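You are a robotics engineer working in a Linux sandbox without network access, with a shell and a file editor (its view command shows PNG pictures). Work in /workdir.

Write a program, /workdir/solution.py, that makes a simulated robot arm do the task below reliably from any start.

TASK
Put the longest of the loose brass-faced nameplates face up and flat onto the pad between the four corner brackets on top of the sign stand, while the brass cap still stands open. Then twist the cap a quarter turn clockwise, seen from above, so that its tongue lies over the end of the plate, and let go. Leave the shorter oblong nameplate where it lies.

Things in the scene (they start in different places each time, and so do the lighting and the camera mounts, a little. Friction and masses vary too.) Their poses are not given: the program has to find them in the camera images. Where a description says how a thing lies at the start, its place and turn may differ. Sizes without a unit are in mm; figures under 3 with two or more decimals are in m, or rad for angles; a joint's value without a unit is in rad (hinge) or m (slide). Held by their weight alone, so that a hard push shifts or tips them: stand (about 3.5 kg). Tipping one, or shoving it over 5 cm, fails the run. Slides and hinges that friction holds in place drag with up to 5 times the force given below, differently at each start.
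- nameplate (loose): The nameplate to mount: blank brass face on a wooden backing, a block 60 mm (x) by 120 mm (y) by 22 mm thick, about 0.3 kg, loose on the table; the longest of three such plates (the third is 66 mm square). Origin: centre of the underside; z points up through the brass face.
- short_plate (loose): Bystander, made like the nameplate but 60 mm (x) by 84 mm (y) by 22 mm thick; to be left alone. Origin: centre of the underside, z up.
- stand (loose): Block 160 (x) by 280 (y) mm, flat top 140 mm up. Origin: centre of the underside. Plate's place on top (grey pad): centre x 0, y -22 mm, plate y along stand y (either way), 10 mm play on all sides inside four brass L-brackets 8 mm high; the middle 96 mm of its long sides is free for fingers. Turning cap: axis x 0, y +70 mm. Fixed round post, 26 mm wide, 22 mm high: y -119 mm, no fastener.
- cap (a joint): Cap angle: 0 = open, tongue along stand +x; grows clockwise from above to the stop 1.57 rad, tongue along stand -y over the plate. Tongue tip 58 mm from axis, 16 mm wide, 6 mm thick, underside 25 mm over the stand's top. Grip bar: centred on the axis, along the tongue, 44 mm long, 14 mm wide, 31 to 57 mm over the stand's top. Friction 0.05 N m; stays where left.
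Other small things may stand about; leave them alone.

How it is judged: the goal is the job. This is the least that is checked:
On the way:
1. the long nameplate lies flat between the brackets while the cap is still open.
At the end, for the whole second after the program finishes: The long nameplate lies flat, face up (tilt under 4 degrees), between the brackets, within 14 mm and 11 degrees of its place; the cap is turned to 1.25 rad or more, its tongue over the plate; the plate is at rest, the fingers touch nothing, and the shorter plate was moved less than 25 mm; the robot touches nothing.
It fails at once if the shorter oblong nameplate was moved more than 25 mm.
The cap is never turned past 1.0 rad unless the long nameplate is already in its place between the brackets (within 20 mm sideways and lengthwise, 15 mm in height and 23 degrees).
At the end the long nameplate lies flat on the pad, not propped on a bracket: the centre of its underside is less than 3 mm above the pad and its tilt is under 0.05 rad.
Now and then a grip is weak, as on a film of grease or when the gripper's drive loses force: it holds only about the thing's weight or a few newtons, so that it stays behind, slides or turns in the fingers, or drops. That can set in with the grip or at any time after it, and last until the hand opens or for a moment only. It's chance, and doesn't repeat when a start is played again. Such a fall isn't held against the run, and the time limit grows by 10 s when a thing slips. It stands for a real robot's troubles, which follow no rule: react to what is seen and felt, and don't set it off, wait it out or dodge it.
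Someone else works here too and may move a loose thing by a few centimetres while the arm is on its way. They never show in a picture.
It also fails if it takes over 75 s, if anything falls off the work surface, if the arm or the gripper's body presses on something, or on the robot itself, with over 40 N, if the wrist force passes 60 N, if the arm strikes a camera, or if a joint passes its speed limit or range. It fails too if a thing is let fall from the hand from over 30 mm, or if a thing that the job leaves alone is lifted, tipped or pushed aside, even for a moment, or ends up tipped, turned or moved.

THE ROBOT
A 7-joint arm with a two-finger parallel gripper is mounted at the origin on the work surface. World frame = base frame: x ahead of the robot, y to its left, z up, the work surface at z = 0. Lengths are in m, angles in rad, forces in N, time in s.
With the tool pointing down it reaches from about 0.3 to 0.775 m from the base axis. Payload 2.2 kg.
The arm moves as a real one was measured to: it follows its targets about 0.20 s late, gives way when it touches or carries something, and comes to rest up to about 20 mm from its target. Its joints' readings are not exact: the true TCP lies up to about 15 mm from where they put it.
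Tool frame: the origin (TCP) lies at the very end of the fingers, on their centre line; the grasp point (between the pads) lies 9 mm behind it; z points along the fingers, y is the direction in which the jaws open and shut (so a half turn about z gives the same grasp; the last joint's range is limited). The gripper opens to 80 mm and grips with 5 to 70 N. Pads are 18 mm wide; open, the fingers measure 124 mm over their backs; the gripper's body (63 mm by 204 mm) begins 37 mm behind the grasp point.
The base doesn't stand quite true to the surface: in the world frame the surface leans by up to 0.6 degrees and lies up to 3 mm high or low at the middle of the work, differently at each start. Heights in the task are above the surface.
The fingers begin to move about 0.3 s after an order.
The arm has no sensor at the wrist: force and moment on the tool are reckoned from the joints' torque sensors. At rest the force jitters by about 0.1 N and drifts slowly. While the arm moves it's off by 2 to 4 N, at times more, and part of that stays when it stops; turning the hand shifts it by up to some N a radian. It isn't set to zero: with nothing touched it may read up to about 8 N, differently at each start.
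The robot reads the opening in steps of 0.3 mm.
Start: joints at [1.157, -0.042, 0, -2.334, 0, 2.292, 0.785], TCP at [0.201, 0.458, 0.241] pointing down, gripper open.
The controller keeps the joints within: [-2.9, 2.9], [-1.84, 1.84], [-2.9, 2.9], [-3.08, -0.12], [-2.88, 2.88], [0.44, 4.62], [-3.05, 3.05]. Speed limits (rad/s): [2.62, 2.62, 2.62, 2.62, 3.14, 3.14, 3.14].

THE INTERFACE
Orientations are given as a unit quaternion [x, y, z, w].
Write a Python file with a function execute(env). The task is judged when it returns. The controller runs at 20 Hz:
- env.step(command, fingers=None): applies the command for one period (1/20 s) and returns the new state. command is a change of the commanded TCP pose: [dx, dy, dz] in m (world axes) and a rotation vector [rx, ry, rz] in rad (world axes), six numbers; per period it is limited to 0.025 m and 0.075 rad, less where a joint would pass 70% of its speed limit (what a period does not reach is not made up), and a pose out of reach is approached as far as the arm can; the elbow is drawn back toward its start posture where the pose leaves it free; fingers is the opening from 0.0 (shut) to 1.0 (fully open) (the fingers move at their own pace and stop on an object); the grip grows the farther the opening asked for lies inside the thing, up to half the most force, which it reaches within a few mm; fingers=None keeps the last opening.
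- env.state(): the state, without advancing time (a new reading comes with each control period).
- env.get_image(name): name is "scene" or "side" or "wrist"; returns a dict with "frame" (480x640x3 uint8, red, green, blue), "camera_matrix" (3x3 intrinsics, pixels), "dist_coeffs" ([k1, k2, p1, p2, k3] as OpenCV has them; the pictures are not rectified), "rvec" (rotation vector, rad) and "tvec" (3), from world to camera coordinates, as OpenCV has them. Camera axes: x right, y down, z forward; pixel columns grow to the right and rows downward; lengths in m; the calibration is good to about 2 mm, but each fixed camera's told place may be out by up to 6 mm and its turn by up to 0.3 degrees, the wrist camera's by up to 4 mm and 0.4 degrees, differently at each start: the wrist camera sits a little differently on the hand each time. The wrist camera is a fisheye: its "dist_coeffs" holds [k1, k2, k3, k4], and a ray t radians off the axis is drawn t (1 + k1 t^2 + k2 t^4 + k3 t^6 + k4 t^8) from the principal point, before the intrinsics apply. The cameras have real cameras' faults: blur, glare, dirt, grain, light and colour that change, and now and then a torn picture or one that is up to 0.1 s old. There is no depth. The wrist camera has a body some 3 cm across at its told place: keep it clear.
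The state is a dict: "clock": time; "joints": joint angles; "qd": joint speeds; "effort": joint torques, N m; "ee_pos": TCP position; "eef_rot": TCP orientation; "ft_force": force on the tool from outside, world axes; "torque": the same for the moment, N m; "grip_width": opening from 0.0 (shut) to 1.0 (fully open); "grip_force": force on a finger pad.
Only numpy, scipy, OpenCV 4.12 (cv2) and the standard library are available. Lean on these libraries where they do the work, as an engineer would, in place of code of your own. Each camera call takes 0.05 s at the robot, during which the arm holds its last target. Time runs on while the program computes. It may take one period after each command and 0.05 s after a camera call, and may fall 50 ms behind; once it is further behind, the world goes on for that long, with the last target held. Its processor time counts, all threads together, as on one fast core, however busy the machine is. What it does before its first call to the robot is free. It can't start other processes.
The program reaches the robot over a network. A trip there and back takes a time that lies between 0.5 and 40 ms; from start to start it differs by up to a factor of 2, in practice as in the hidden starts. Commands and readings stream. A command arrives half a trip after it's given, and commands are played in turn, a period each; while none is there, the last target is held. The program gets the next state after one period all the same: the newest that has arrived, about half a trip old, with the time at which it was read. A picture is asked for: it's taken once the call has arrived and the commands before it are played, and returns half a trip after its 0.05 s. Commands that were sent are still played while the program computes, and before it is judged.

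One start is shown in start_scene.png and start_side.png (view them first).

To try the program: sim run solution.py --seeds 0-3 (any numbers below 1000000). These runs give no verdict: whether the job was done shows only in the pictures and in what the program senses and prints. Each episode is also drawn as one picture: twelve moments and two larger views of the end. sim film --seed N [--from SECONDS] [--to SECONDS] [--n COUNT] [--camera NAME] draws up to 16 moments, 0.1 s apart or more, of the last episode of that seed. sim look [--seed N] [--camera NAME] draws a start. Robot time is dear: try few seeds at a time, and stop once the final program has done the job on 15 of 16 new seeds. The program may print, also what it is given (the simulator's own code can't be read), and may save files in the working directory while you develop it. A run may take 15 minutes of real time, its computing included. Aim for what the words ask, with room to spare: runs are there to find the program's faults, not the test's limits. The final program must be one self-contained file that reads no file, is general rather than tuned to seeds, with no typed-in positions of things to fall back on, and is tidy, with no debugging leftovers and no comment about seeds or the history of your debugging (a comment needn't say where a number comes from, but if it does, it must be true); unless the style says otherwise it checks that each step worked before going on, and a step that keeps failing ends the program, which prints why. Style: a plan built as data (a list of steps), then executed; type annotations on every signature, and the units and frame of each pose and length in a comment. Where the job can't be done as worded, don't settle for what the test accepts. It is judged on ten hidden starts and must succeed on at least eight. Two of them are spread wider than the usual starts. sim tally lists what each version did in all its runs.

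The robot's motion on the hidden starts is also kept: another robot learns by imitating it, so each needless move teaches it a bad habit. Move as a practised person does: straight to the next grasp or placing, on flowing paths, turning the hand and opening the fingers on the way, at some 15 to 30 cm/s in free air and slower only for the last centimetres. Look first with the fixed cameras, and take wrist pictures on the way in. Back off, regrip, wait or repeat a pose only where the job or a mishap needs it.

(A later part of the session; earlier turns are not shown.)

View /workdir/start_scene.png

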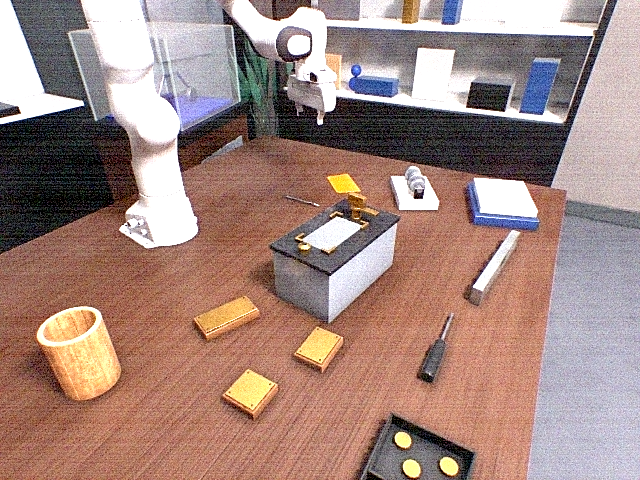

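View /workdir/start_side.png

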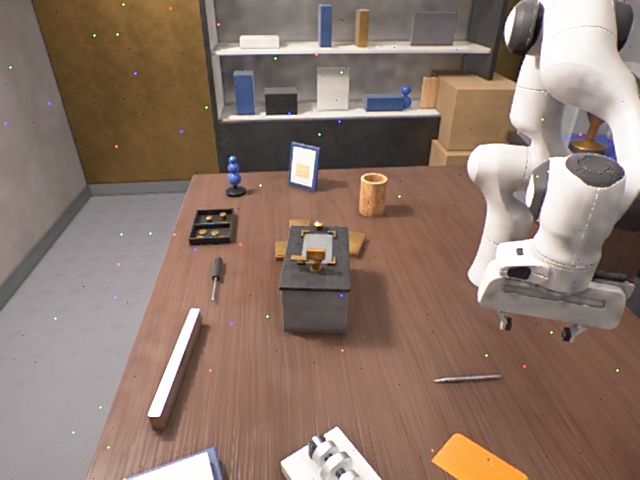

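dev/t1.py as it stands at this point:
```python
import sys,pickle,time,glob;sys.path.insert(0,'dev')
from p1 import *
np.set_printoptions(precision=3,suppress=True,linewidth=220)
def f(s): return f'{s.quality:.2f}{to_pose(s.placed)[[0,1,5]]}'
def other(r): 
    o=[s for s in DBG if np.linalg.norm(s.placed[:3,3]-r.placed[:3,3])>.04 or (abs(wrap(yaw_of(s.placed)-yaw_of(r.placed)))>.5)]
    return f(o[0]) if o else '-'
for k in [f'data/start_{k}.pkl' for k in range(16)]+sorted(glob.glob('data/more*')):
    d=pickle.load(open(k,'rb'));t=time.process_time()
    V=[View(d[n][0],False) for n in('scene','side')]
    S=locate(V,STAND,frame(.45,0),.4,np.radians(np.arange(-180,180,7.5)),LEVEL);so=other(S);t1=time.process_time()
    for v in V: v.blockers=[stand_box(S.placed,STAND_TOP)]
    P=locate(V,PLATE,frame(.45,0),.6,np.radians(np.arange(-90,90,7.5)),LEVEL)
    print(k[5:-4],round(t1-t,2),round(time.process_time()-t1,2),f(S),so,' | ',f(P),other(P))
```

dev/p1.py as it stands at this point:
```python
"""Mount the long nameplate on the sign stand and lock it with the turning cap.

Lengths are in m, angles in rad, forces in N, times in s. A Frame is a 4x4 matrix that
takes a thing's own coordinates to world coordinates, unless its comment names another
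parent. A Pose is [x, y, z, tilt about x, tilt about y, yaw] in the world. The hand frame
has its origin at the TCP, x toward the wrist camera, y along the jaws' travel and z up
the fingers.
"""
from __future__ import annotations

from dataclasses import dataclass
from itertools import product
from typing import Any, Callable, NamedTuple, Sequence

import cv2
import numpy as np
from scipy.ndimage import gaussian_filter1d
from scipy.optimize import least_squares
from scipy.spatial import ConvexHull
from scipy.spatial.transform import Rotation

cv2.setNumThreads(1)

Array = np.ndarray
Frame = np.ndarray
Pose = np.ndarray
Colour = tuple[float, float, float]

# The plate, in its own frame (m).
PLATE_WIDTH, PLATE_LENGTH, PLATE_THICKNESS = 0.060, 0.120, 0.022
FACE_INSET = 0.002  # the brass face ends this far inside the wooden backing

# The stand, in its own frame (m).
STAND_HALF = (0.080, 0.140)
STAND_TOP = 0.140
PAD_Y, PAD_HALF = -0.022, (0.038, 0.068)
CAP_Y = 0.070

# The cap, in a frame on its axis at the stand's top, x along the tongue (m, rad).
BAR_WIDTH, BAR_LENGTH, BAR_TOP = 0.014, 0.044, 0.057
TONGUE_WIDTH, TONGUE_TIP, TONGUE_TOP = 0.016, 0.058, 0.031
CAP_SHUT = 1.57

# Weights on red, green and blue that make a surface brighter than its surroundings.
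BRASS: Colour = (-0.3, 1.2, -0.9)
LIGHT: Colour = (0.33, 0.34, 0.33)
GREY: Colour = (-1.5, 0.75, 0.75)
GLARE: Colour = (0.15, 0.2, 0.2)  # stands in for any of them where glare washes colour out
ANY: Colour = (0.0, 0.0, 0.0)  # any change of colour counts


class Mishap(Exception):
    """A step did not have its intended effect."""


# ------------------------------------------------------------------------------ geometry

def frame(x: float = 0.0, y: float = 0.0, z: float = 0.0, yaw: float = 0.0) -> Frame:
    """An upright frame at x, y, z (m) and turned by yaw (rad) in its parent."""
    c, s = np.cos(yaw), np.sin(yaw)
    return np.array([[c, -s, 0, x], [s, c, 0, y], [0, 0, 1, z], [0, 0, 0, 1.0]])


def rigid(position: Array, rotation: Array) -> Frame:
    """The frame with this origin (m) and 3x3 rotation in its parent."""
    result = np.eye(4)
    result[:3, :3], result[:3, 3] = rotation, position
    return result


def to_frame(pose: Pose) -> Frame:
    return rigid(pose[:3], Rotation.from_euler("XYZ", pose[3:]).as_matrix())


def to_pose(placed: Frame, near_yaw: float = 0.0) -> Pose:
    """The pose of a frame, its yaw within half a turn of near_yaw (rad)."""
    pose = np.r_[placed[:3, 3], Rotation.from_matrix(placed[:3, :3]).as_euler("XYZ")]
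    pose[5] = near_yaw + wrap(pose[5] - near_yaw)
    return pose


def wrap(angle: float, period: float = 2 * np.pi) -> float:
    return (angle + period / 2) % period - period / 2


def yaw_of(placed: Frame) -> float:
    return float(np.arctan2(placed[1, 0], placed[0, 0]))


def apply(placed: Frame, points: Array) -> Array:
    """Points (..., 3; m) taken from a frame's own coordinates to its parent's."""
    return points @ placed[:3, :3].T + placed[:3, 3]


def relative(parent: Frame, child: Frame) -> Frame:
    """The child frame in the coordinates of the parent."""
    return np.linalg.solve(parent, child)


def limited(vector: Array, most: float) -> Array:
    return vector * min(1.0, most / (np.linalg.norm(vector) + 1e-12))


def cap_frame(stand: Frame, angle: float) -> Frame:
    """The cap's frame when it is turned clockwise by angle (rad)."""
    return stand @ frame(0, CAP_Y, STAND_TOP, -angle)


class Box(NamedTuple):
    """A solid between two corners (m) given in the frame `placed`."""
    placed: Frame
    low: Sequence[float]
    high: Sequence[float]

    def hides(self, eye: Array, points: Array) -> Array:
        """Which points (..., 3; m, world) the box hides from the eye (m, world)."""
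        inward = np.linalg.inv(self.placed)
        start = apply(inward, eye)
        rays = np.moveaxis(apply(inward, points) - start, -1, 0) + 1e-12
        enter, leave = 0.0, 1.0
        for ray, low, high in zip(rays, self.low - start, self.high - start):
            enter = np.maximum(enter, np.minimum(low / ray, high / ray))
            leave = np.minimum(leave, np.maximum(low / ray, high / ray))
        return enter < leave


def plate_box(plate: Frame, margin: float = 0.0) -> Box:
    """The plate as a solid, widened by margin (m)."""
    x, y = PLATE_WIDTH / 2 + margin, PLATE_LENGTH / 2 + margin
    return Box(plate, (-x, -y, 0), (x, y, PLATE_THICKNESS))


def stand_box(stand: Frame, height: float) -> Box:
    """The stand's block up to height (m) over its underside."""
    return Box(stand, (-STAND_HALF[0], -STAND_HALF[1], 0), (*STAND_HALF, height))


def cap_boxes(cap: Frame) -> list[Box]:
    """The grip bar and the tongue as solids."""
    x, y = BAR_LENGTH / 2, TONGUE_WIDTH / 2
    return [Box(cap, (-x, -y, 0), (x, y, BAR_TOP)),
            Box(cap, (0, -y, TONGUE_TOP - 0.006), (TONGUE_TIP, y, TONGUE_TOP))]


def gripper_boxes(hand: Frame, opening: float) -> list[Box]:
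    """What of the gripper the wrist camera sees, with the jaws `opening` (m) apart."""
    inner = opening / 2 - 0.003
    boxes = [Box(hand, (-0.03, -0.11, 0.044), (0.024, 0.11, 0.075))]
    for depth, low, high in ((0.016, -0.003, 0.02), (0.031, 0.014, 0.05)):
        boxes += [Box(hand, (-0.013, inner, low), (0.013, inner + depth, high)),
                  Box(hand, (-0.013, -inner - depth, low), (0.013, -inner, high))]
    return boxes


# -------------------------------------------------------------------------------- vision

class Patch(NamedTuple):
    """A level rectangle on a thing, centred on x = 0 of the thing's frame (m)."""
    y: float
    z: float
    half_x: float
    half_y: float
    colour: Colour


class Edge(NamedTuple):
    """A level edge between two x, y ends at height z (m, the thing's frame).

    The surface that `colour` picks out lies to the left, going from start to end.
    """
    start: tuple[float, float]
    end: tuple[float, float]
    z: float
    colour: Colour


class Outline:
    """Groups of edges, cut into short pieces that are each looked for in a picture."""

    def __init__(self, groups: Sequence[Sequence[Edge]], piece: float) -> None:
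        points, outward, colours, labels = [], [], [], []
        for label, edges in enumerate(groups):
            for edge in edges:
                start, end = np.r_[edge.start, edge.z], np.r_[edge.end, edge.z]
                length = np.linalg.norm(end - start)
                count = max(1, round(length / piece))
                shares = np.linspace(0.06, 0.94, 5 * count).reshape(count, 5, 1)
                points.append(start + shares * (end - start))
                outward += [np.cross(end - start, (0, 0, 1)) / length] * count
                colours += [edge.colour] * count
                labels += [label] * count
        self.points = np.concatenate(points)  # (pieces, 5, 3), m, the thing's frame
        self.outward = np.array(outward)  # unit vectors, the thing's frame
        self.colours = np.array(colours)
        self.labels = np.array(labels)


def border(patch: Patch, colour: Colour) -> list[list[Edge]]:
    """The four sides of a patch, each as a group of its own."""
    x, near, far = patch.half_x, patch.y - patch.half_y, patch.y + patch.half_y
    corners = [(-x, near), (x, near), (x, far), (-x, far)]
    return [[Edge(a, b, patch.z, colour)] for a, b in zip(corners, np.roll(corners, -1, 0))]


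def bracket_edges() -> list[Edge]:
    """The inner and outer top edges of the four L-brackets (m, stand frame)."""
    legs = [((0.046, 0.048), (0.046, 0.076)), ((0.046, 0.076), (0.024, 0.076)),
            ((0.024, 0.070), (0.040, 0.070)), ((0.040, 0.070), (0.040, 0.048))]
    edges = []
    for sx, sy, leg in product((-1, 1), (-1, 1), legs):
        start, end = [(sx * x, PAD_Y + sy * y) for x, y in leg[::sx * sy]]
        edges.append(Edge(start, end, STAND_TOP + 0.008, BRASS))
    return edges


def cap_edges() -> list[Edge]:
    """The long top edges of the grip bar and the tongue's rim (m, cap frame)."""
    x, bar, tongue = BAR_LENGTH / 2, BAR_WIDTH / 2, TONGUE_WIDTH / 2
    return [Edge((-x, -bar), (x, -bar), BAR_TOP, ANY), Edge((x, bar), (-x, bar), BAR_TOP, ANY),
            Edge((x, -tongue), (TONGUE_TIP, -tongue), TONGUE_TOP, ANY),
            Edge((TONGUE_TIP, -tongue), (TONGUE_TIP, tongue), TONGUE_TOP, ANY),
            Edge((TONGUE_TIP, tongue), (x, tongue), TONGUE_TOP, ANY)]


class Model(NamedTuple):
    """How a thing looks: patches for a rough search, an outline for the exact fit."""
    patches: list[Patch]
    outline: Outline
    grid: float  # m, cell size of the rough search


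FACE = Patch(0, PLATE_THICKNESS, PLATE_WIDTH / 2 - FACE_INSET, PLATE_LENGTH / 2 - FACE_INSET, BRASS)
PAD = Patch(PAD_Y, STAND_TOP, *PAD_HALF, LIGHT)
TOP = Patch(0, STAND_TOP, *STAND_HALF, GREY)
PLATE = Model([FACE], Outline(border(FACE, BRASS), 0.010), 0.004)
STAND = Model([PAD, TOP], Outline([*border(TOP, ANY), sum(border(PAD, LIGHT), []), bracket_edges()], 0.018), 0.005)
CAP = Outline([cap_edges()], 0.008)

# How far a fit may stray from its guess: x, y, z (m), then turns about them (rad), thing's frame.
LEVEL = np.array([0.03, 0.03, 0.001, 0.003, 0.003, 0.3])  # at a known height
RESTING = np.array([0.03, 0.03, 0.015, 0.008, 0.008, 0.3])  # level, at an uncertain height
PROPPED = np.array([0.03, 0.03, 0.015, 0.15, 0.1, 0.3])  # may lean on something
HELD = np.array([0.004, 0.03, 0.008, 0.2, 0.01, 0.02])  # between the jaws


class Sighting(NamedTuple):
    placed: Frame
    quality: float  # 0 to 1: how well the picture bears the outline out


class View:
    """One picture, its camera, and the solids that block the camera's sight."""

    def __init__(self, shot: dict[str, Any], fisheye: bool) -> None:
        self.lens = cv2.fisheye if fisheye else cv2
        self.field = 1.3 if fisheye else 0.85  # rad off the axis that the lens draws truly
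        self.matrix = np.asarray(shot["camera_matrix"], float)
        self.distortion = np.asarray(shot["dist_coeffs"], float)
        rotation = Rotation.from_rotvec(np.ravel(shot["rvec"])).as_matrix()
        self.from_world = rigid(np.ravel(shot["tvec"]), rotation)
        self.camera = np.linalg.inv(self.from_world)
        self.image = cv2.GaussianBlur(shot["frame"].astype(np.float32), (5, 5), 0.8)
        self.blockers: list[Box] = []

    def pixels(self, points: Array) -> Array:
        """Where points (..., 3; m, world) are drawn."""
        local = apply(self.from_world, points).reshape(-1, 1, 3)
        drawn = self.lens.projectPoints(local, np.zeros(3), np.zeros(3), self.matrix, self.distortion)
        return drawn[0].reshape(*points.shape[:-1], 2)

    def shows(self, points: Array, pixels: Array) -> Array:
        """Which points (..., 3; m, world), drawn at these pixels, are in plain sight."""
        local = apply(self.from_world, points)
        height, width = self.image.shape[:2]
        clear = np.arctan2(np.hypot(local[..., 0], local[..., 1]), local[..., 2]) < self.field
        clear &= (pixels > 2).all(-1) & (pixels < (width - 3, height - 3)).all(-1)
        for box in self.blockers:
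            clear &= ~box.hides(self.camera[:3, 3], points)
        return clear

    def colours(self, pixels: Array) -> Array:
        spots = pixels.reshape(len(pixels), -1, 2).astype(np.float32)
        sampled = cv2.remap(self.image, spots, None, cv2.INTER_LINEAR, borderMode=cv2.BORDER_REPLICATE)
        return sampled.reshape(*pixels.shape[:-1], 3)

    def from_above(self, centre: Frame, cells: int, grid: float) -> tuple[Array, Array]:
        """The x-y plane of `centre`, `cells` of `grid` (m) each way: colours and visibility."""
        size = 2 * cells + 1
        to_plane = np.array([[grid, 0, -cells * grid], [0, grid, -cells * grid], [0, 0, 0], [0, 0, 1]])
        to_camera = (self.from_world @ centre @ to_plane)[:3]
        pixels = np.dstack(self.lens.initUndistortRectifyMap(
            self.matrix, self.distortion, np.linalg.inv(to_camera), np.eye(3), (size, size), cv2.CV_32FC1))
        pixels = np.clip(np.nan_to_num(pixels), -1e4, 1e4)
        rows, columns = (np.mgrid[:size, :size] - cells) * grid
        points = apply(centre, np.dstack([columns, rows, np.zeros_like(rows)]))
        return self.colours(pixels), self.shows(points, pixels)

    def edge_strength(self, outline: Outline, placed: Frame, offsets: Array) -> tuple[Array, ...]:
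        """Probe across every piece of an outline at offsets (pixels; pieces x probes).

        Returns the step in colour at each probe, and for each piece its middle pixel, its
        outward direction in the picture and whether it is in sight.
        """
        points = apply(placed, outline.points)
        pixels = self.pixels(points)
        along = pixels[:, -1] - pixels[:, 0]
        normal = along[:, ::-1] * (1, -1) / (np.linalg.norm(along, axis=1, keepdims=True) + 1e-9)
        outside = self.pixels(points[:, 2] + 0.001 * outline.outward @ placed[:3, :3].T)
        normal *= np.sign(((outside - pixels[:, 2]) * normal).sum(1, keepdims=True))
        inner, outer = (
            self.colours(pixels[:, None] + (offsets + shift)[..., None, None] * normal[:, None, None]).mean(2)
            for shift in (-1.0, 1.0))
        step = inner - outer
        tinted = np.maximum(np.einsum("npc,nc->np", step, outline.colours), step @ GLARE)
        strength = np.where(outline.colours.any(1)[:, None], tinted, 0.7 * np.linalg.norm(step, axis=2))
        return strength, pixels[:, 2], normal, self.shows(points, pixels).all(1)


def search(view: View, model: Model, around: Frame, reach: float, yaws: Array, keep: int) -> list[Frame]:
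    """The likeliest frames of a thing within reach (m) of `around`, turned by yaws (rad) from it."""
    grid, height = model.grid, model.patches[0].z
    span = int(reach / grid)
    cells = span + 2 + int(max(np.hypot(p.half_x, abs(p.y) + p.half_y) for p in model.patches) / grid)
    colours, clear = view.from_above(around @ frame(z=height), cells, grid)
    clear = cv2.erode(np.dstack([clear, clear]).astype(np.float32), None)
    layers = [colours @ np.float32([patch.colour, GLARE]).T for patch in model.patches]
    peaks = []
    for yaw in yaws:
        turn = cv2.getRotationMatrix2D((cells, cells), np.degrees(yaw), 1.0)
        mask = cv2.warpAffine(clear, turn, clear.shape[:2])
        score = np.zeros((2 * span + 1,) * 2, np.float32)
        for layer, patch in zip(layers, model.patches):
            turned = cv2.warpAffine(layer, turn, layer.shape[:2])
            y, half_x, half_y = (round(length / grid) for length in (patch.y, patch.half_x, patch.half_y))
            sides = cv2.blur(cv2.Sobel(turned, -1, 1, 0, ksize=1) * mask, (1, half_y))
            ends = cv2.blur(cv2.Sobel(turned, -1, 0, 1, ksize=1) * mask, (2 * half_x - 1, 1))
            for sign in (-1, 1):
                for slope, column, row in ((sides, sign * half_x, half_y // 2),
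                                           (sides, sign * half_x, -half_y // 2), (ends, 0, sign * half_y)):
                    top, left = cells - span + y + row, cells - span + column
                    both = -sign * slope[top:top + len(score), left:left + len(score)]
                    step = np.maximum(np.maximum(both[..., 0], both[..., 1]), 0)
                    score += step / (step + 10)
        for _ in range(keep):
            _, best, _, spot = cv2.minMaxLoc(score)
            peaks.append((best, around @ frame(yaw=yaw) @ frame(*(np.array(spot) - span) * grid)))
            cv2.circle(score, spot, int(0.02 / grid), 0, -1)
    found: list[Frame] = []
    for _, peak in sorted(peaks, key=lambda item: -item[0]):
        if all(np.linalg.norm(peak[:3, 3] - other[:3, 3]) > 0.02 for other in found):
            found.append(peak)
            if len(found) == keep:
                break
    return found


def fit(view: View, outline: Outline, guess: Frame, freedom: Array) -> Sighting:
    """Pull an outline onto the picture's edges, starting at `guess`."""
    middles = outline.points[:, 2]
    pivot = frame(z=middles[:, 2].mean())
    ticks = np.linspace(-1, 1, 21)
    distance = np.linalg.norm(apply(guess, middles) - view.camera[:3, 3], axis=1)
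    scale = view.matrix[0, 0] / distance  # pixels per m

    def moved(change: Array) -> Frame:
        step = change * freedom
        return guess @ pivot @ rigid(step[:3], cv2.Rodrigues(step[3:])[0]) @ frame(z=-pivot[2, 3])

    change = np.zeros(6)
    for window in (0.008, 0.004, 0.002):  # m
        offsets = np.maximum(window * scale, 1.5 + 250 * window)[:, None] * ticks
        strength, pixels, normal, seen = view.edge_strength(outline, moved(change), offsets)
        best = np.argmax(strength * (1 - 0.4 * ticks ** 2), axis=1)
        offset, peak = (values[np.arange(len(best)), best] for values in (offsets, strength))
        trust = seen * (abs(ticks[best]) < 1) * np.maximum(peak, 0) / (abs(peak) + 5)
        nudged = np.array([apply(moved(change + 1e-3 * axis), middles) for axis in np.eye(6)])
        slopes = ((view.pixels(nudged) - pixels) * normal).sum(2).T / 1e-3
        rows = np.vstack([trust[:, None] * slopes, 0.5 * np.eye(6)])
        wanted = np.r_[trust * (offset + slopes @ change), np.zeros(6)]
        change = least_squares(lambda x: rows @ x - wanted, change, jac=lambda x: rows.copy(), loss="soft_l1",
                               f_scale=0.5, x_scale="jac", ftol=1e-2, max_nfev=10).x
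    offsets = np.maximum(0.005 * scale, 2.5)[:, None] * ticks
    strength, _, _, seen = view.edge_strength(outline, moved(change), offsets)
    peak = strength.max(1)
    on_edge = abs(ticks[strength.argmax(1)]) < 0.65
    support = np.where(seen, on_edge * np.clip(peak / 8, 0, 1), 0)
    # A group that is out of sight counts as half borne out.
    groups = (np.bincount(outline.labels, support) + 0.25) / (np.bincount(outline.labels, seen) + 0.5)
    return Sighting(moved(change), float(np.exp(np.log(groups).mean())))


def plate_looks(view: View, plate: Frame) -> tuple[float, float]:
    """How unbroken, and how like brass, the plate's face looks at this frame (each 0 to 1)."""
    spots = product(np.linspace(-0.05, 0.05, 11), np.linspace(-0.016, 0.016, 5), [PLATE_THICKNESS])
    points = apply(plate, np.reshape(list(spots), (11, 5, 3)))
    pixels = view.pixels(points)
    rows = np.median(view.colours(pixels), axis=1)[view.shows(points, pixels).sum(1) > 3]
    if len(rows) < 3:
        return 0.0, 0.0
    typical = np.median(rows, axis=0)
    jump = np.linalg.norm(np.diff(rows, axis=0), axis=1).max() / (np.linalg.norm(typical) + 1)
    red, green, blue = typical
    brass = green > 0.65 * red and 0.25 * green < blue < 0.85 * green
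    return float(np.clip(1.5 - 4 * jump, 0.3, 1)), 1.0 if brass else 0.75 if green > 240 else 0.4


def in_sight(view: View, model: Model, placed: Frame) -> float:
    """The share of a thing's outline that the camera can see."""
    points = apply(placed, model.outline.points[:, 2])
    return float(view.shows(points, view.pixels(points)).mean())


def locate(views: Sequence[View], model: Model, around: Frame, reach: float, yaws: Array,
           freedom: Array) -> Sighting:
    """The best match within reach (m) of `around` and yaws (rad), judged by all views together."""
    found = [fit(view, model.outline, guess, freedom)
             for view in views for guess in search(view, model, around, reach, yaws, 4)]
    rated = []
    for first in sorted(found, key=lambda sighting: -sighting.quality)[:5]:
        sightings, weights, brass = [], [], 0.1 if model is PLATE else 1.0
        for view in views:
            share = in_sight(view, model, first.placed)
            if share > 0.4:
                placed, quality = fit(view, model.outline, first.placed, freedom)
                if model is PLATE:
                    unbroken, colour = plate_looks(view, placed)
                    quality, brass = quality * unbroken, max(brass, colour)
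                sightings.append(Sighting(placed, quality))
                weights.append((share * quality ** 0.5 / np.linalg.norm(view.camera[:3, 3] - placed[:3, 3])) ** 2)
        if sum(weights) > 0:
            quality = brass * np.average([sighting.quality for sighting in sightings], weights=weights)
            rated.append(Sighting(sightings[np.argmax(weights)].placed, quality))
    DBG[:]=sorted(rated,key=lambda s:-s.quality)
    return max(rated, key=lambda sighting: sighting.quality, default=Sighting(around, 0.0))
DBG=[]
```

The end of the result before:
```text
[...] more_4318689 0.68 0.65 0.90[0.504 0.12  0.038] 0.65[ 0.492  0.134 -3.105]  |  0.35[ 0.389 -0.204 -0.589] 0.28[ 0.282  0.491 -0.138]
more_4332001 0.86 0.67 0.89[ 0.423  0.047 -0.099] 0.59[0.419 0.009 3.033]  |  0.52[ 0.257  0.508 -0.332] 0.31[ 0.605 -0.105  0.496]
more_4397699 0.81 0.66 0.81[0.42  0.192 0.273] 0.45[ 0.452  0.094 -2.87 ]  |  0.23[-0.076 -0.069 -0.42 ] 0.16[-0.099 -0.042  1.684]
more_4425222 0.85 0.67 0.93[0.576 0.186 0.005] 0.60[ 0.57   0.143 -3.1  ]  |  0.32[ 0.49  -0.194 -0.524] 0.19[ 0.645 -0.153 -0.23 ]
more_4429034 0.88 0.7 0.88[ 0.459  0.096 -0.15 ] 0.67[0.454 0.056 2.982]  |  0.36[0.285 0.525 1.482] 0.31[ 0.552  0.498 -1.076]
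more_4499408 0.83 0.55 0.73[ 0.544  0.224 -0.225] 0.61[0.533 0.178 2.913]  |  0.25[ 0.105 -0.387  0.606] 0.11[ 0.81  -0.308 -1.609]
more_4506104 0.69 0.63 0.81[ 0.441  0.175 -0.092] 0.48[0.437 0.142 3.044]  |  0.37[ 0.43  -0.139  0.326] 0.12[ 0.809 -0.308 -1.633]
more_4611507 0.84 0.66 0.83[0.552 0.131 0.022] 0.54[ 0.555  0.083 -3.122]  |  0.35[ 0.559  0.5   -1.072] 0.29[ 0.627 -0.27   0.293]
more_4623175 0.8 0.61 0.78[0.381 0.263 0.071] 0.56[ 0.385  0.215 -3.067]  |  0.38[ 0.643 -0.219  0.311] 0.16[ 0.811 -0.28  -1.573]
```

```bash
cd /workdir; python3 - <<'E'
s=open('dev/p1.py').read()
s=s[:s.index('def plate_looks')]+'''def brassiness(colour: Array) -> float:
    """How like brass a colour is (0 to 1); under glare brass may be plain white."""
    red, green, blue = colour
    if green > 0.65 * red and 0.22 * green < blue < 0.8 * green:
        return 1.0
    return 0.8 if green > 240 else 0.5


def appraise(view: View, model: Model, guess: Frame, freedom: Array) -> tuple[Sighting, float]:
    """Fit a thing, mark it down if its brass is broken by an edge, and rate the brass's colour."""
    placed, quality = fit(view, model.outline, guess, freedom)
    points = apply(placed, model.brass)
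    pixels = view.pixels(points)
    rows = np.median(view.colours(pixels), axis=1)[view.shows(points, pixels).mean(1) > 0.7]
    if len(rows) == 0:
        return Sighting(placed, quality), 0.5
    typical = np.median(rows, axis=0)
    jump = np.linalg.norm(np.diff(rows, axis=0), axis=1).max(initial=0) / (np.linalg.norm(typical) + 1)
    return Sighting(placed, quality * np.clip(1.5 - 4 * jump, 0.4, 1)), brassiness(typical)


def in_sight(view: View, model: Model, placed: Frame) -> float:
    """The share of a thing's outline that the camera can see."""
    points = apply(placed, model.outline.points[:, 2])
    return float(view.shows(points, view.pixels(points)).mean())


def locate(views: Sequence[View], model: Model, around: Frame, reach: float, yaws: Array,
           freedom: Array) -> Sighting:
    """The best match within reach (m) of `around` and yaws (rad), judged by all views together."""
    best = Sighting(around, 0.0)
    DBG.clear()
    for view in views:
        for guess in search(view, model, around, reach, yaws, 5):
            if not REACH[0] < np.hypot(*guess[:2, 3]) < REACH[1]:
                continue
            first = appraise(view, model, guess, freedom)
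            if first[0].quality < 0.7 * best.quality:
                continue
            opinions, weights = [], []
            for other in views:
                share = in_sight(other, model, first[0].placed)
                if other is view or share > 0.6:
                    opinions.append(first if other is view else appraise(other, model, first[0].placed, freedom))
                    weights.append(share ** 2 / np.linalg.norm(other.camera[:3, 3] - guess[:3, 3]) ** 3 + 1e-6)
            quality = np.average([sighting.quality for sighting, _ in opinions], weights=weights)
            quality *= max(brass for _, brass in opinions)
            DBG.append(Sighting(first[0].placed, quality));DBG.sort(key=lambda s:-s.quality)
            if quality > best.quality:
                best = Sighting(first[0].placed, quality)
            if quality > SURE:
                return best
    return best
DBG=[]
SURE=.8
REACH=(.25,.82)
'''
s=s.replace('''    grid: float  # m, cell''','''    brass: Array  # (rows, spots, 3), m, the thing's frame: points on one unbroken brass surface
    grid: float  # m, cell''')
s=s.replace('''0.010), 0.004)''','''0.010),
              np.array([[(x, y, PLATE_THICKNESS) for x in np.linspace(-0.016, 0.016, 5)]
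                        for y in np.linspace(-0.05, 0.05, 11)]), 0.0047)''')
s=s.replace('''0.018), 0.005)''','''0.018),
              np.array([[(x, CAP_Y, STAND_TOP + z) for x in (-0.008, 0, 0.008) for z in (0.036, 0.042, 0.048)]]), 0.0065)''')
open('dev/p1.py','w').write(s)
E
sed -i 's/7\.5/9/' dev/t1.py
OMP_NUM_THREADS=1 python3 dev/t1.py
```

```text
start_0 0.18 0.17 0.91[ 0.51   0.257 -0.282] -  |  0.94[ 0.651 -0.134  0.279] -
start_1 0.18 0.17 0.91[0.65  0.179 0.262] -  |  0.90[ 0.446 -0.227 -0.345] -
start_2 0.15 0.35 0.87[ 0.618  0.127 -0.231] -  |  0.78[ 0.698 -0.109 -0.262] 0.50[ 0.753 -0.2    0.019]
start_3 0.15 0.13 0.89[0.529 0.111 0.057] -  |  0.97[ 0.465 -0.399 -0.067] -
start_4 0.5 0.17 0.66[0.659 0.103 2.901] 0.45[0.644 0.058 2.919]  |  0.81[ 0.434 -0.062 -0.055] -
start_5 0.15 0.4 0.88[ 0.484  0.122 -0.117] -  |  0.78[ 0.48  -0.168 -0.385] 0.43[ 0.284 -0.175 -0.296]
start_6 0.43 0.32 0.60[0.543 0.006 3.064] 0.38[ 0.547  0.038 -0.08 ]  |  0.63[ 0.539 -0.194 -0.003] 0.26[0.505 0.53  0.456]
start_7 0.16 0.15 0.83[ 0.533  0.278 -0.19 ] -  |  0.96[ 0.397 -0.468 -0.05 ] -
start_8 0.16 0.15 0.89[0.506 0.147 0.156] -  |  0.97[ 0.553 -0.304 -0.485] -
start_9 0.39 0.15 0.84[0.664 0.186 0.175] 0.47[ 0.657  0.175 -2.971]  |  0.82[ 0.563 -0.048  0.744] -
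start_10 0.16 0.15 0.81[ 0.657  0.157 -0.218] -  |  0.97[ 0.557 -0.136  0.126] -
start_11 0.14 0.16 0.87[ 0.593  0.05  -0.283] 0.58[0.579 0.012 2.858]  |  0.96[ 0.542 -0.43  -0.093] -
start_12 0.3 0.13 0.62[0.59  0.166 2.945] 0.52[ 0.597  0.197 -0.204]  |  0.92[ 0.526 -0.199 -0.373] -
start_13 0.11 0.11 0.94[ 0.446  0.194 -0.14 ] -  |  0.95[ 0.435 -0.099  0.125] -
start_14 0.11 0.1 0.82[0.47  0.232 0.222] -  |  0.95[ 0.586 -0.131 -0.093] -
start_15 0.27 0.23 0.78[ 0.618  0.103 -0.273] 0.24[0.613 0.065 2.843]  |  0.75[ 0.578 -0.15  -0.173] 0.52[0.459 0.609 0.479]
more_3969443 0.31 0.14 0.72[ 0.43   0.227 -0.229] -  |  0.91[ 0.511 -0.27   0.223] -
more_4043328 0.32 0.11 0.82[0.54  0.17  0.082] 0.27[ 0.547  0.123 -3.064]  |  0.94[ 0.375 -0.28  -0.201] -
more_4055997 0.16 0.16 0.87[ 0.574  0.035 -0.017] -  |  0.91[ 0.543 -0.325  0.178] -
more_4063891 0.49 0.32 0.66[ 0.486  0.038 -0.089] 0.35[ 0.48  -0.031  3.064]  |  0.74[ 0.613 -0.193  0.242] -
more_4091289 0.14 0.29 0.83[ 0.664  0.016 -0.101] -  |  0.67[ 0.482 -0.259 -0.061] 0.18[ 0.195 -0.171  0.054]
more_4161260 0.16 0.15 0.83[ 0.462  0.114 -0.079] -  |  0.94[ 0.409 -0.361  0.122] -
more_4178595 0.37 0.37 0.85[ 0.529  0.085 -0.146] 0.20[0.535 0.036 2.993]  |  0.79[ 0.602 -0.241  0.198] 0.10[0.518 0.505 0.539]
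more_4179175 0.42 0.17 0.89[ 0.635  0.089 -0.082] 0.41[ 0.637  0.157 -0.072]  |  0.96[ 0.526 -0.361  0.321] -
more_4218511 0.16 0.16 0.84[ 0.507  0.249 -0.259] 0.27[0.497 0.214 2.894]  |  0.97[ 0.546 -0.323  0.122] -
more_4236271 0.51 0.19 0.50[ 0.47   0.042 -2.98 ] 0.42[0.459 0.126 0.132]  |  0.93[ 0.563 -0.3   -0.257] -
more_4236645 0.17 0.17 0.89[0.524 0.11  0.118] -  |  0.93[ 0.474 -0.331 -0.362] -
more_4240364 0.14 0.34 0.91[0.595 0.142 0.095] -  |  0.65[ 0.575 -0.095  0.351] -
more_4255075 0.45 0.2 0.63[ 0.559  0.189 -0.26 ] 0.45[0.543 0.128 2.901]  |  0.89[ 0.424 -0.095  0.191] -
more_4270999 0.46 0.37 0.78[ 0.457  0.133 -0.27 ] 0.55[0.444 0.075 2.877]  |  0.55[ 0.525 -0.414  0.449] 0.25[ 0.65  -0.155  0.262]
more_4275389 0.2 0.14 0.90[ 0.609  0.148 -0.118] 0.45[0.603 0.113 3.033]  |  0.97[ 0.611 -0.107  0.116] -
more_4318689 0.43 0.36 0.83[0.495 0.13  0.063] 0.62[ 0.49   0.09  -3.079]  |  0.76[ 0.388 -0.204 -0.594] 0.44[0.468 0.576 0.421]
more_4332001 0.18 0.15 0.89[ 0.423  0.048 -0.103] -  |  0.95[ 0.605 -0.104  0.495] -
more_4397699 0.33 0.39 0.81[0.42  0.191 0.275] -  |  0.41[ 0.557 -0.11   0.348] 0.31[0.507 0.511 0.325]
more_4425222 0.36 0.17 0.91[0.576 0.186 0.005] 0.49[ 0.57   0.141 -3.101]  |  0.92[ 0.491 -0.196 -0.525] -
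more_4429034 0.19 0.46 0.89[ 0.463  0.091 -0.15 ] -  |  0.56[ 0.461 -0.26   0.039] 0.27[0.506 0.512 0.511]
more_4499408 0.4 0.36 0.79[ 0.542  0.22  -0.264] 0.26[0.534 0.177 2.877]  |  0.27[ 0.613 -0.176  0.257] 0.25[ 0.104 -0.391  0.816]
more_4506104 0.3 0.15 0.77[ 0.444  0.185 -0.103] 0.24[0.439 0.156 3.047]  |  0.97[ 0.429 -0.139  0.324] -
more_4611507 0.18 0.15 0.83[0.549 0.135 0.003] 0.27[ 0.552  0.092 -3.14 ]  |  0.97[ 0.627 -0.27   0.292] -
more_4623175 0.42 0.17 0.78[0.376 0.249 0.095] 0.30[ 0.386  0.201 -3.06 ]  |  0.97[ 0.643 -0.219  0.312] -
```

```bash
cd /workdir; python3 - <<'E'
s=open('dev/p1.py').read()
s=s.replace("points, outward, colours, labels = [], [], [], []","points, outward, colours, labels, blends = [], [], [], [], []")
s=s.replace('''                labels += [label] * count
''','''                labels += [label] * count
                blends.append(gaussian_filter1d(np.eye(count), 1.2))
''')
s=s.replace('''        self.labels = np.array(labels)
''','''        self.labels = np.array(labels)  # the group of each piece
        self.blend = block_diag(*blends)  # averages each piece with its neighbours on the same edge
''')
s=s.replace("from scipy.ndimage","from scipy.linalg import block_diag\nfrom scipy.ndimage")
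s=s.replace('''        step = inner - outer
''','''        seen = self.shows(points, pixels).all(1)
        blend = outline.blend * seen
        step = np.tensordot(blend / (blend.sum(1, keepdims=True) + 1e-6), inner - outer, 1)
''').replace("normal, self.shows(points, pixels).all(1)\n","normal, seen\n")
s=s.replace('''    offsets = np.maximum(0.005 * scale, 2.5)[:, None] * ticks
''','''    offsets = np.maximum(0.008 * scale, 3.5)[:, None] * ticks
''')
s=s.replace('''    peak = strength.max(1)
    on_edge = abs(ticks[strength.argmax(1)]) < 0.65
    support = np.where(seen, on_edge * np.clip(peak / 8, 0, 1), 0)
''','''    peak = np.maximum(strength[:, abs(ticks) < 0.35].max(1), 0)
    flank = np.maximum(strength[:, abs(ticks) > 0.75], 0).mean(1)
    support = seen * np.clip((peak - 1.3 * flank) / 6, 0, 1)
''')
s=s.replace("green > 0.65 * red and 0.22 * green","green > 0.62 * red and 0.22 * green")
open('dev/p1.py','w').write(s)
E
OMP_NUM_THREADS=1 python3 dev/t1.py
```

```text
start_0 0.17 0.39 0.91[ 0.508  0.261 -0.278] -  |  0.95[ 0.652 -0.122  0.276] -
start_1 0.17 0.18 0.93[0.65  0.181 0.261] -  |  0.92[ 0.446 -0.227 -0.346] -
start_2 0.15 0.35 0.91[ 0.618  0.128 -0.23 ] -  |  0.78[ 0.698 -0.109 -0.263] -
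start_3 0.16 0.16 0.87[0.53  0.112 0.052] -  |  0.96[ 0.465 -0.399 -0.066] -
start_4 0.5 0.17 0.62[0.656 0.109 2.895] 0.44[ 0.671  0.149 -0.238]  |  0.95[ 0.434 -0.062 -0.054] -
start_5 0.16 0.43 0.91[ 0.484  0.122 -0.117] -  |  0.78[ 0.48  -0.168 -0.384] 0.50[0.51  0.498 0.491]
start_6 0.44 0.14 0.76[ 0.547  0.038 -0.083] 0.51[ 0.541 -0.018  3.07 ]  |  0.90[ 0.539 -0.187 -0.001] -
start_7 0.16 0.16 0.89[ 0.533  0.279 -0.184] -  |  0.97[ 0.397 -0.468 -0.049] -
start_8 0.17 0.15 0.90[0.506 0.147 0.156] -  |  0.97[ 0.553 -0.304 -0.483] -
start_9 0.16 0.36 0.84[0.651 0.205 0.17 ] -  |  0.66[ 0.563 -0.048  0.744] 0.50[0.456 0.608 0.475]
start_10 0.17 0.16 0.89[ 0.658  0.157 -0.221] -  |  0.97[ 0.557 -0.136  0.129] -
start_11 0.19 0.16 0.91[ 0.593  0.049 -0.283] 0.29[0.581 0.009 2.859]  |  0.96[ 0.542 -0.43  -0.094] -
start_12 0.43 0.16 0.73[ 0.597  0.2   -0.209] 0.63[0.59  0.167 2.941]  |  0.97[ 0.525 -0.199 -0.373] -
start_13 0.18 0.18 0.93[ 0.446  0.194 -0.14 ] -  |  0.97[ 0.434 -0.099  0.13 ] -
start_14 0.16 0.16 0.86[0.471 0.233 0.221] -  |  0.94[ 0.586 -0.13  -0.094] -
start_15 0.39 0.14 0.87[ 0.618  0.103 -0.273] -  |  0.88[ 0.579 -0.15  -0.166] -
more_3969443 0.48 0.17 0.78[ 0.427  0.218 -0.253] -  |  0.93[ 0.511 -0.27   0.22 ] -
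more_4043328 0.43 0.16 0.88[0.54  0.17  0.082] 0.29[ 0.545  0.151 -3.068]  |  0.89[ 0.375 -0.28  -0.201] -
more_4055997 0.16 0.16 0.93[ 0.574  0.036 -0.017] -  |  0.95[ 0.545 -0.33   0.167] -
more_4063891 0.47 0.15 0.62[ 0.486  0.038 -0.088] 0.43[ 0.489 -0.04   3.109]  |  0.97[ 0.613 -0.192  0.246] -
more_4091289 0.16 0.36 0.92[ 0.664  0.017 -0.102] -  |  0.72[ 0.481 -0.259 -0.045] 0.21[ 0.195 -0.171  0.063]
more_4161260 0.16 0.15 0.85[ 0.462  0.115 -0.083] -  |  0.96[ 0.409 -0.361  0.121] -
more_4178595 0.4 0.14 0.84[ 0.529  0.084 -0.144] 0.17[0.536 0.037 2.997]  |  0.91[ 0.602 -0.241  0.196] -
more_4179175 0.16 0.14 0.89[ 0.632  0.105 -0.07 ] -  |  0.95[ 0.526 -0.361  0.322] -
more_4218511 0.18 0.09 0.87[ 0.508  0.249 -0.26 ] 0.31[0.497 0.216 2.883]  |  0.97[ 0.545 -0.323  0.122] -
more_4236271 0.35 0.16 0.93[0.459 0.126 0.132] 0.56[ 0.476  0.083 -3.033]  |  0.88[ 0.562 -0.3   -0.257] -
more_4236645 0.2 0.15 0.89[0.524 0.11  0.116] -  |  0.97[ 0.474 -0.331 -0.365] -
more_4240364 0.15 0.37 0.94[0.595 0.143 0.095] -  |  0.65[ 0.575 -0.095  0.351] -
more_4255075 0.47 0.36 0.54[ 0.559  0.189 -0.258] 0.46[0.543 0.129 2.897]  |  0.75[ 0.424 -0.095  0.188] -
more_4270999 0.41 0.4 0.85[ 0.457  0.133 -0.269] 0.51[0.444 0.076 2.889]  |  0.78[ 0.525 -0.414  0.458] 0.26[ 0.651 -0.156  0.259]
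more_4275389 0.48 0.15 0.92[ 0.603  0.143 -0.121] 0.43[0.604 0.114 3.035]  |  0.97[ 0.611 -0.107  0.115] -
more_4318689 0.47 0.17 0.90[0.495 0.131 0.062] 0.52[ 0.49   0.092 -3.077]  |  0.96[ 0.389 -0.204 -0.596] -
more_4332001 0.19 0.17 0.90[ 0.423  0.048 -0.101] -  |  0.92[ 0.605 -0.105  0.493] -
more_4397699 0.18 0.4 0.88[0.425 0.185 0.275] -  |  0.36[ 0.557 -0.11   0.349] 0.31[0.507 0.511 0.32 ]
more_4425222 0.16 0.14 0.89[0.57  0.198 0.015] -  |  0.90[ 0.491 -0.196 -0.524] -
more_4429034 0.16 0.3 0.90[ 0.462  0.091 -0.148] -  |  0.78[ 0.461 -0.26   0.037] 0.40[0.506 0.512 0.503]
more_4499408 0.35 0.34 0.81[ 0.542  0.219 -0.268] 0.21[0.536 0.19  2.899]  |  0.34[ 0.102 -0.39   0.724] 0.26[ 0.613 -0.176  0.251]
more_4506104 0.22 0.15 0.83[ 0.44   0.183 -0.087] 0.22[0.44  0.159 3.036]  |  0.97[ 0.429 -0.139  0.326] -
more_4611507 0.18 0.15 0.90[ 0.55   0.133 -0.001] 0.32[ 0.554  0.096 -3.139]  |  0.97[ 0.627 -0.27   0.295] -
more_4623175 0.36 0.14 0.88[0.375 0.247 0.096] 0.34[ 0.385  0.235 -3.041]  |  0.97[ 0.643 -0.219  0.31 ] -
```

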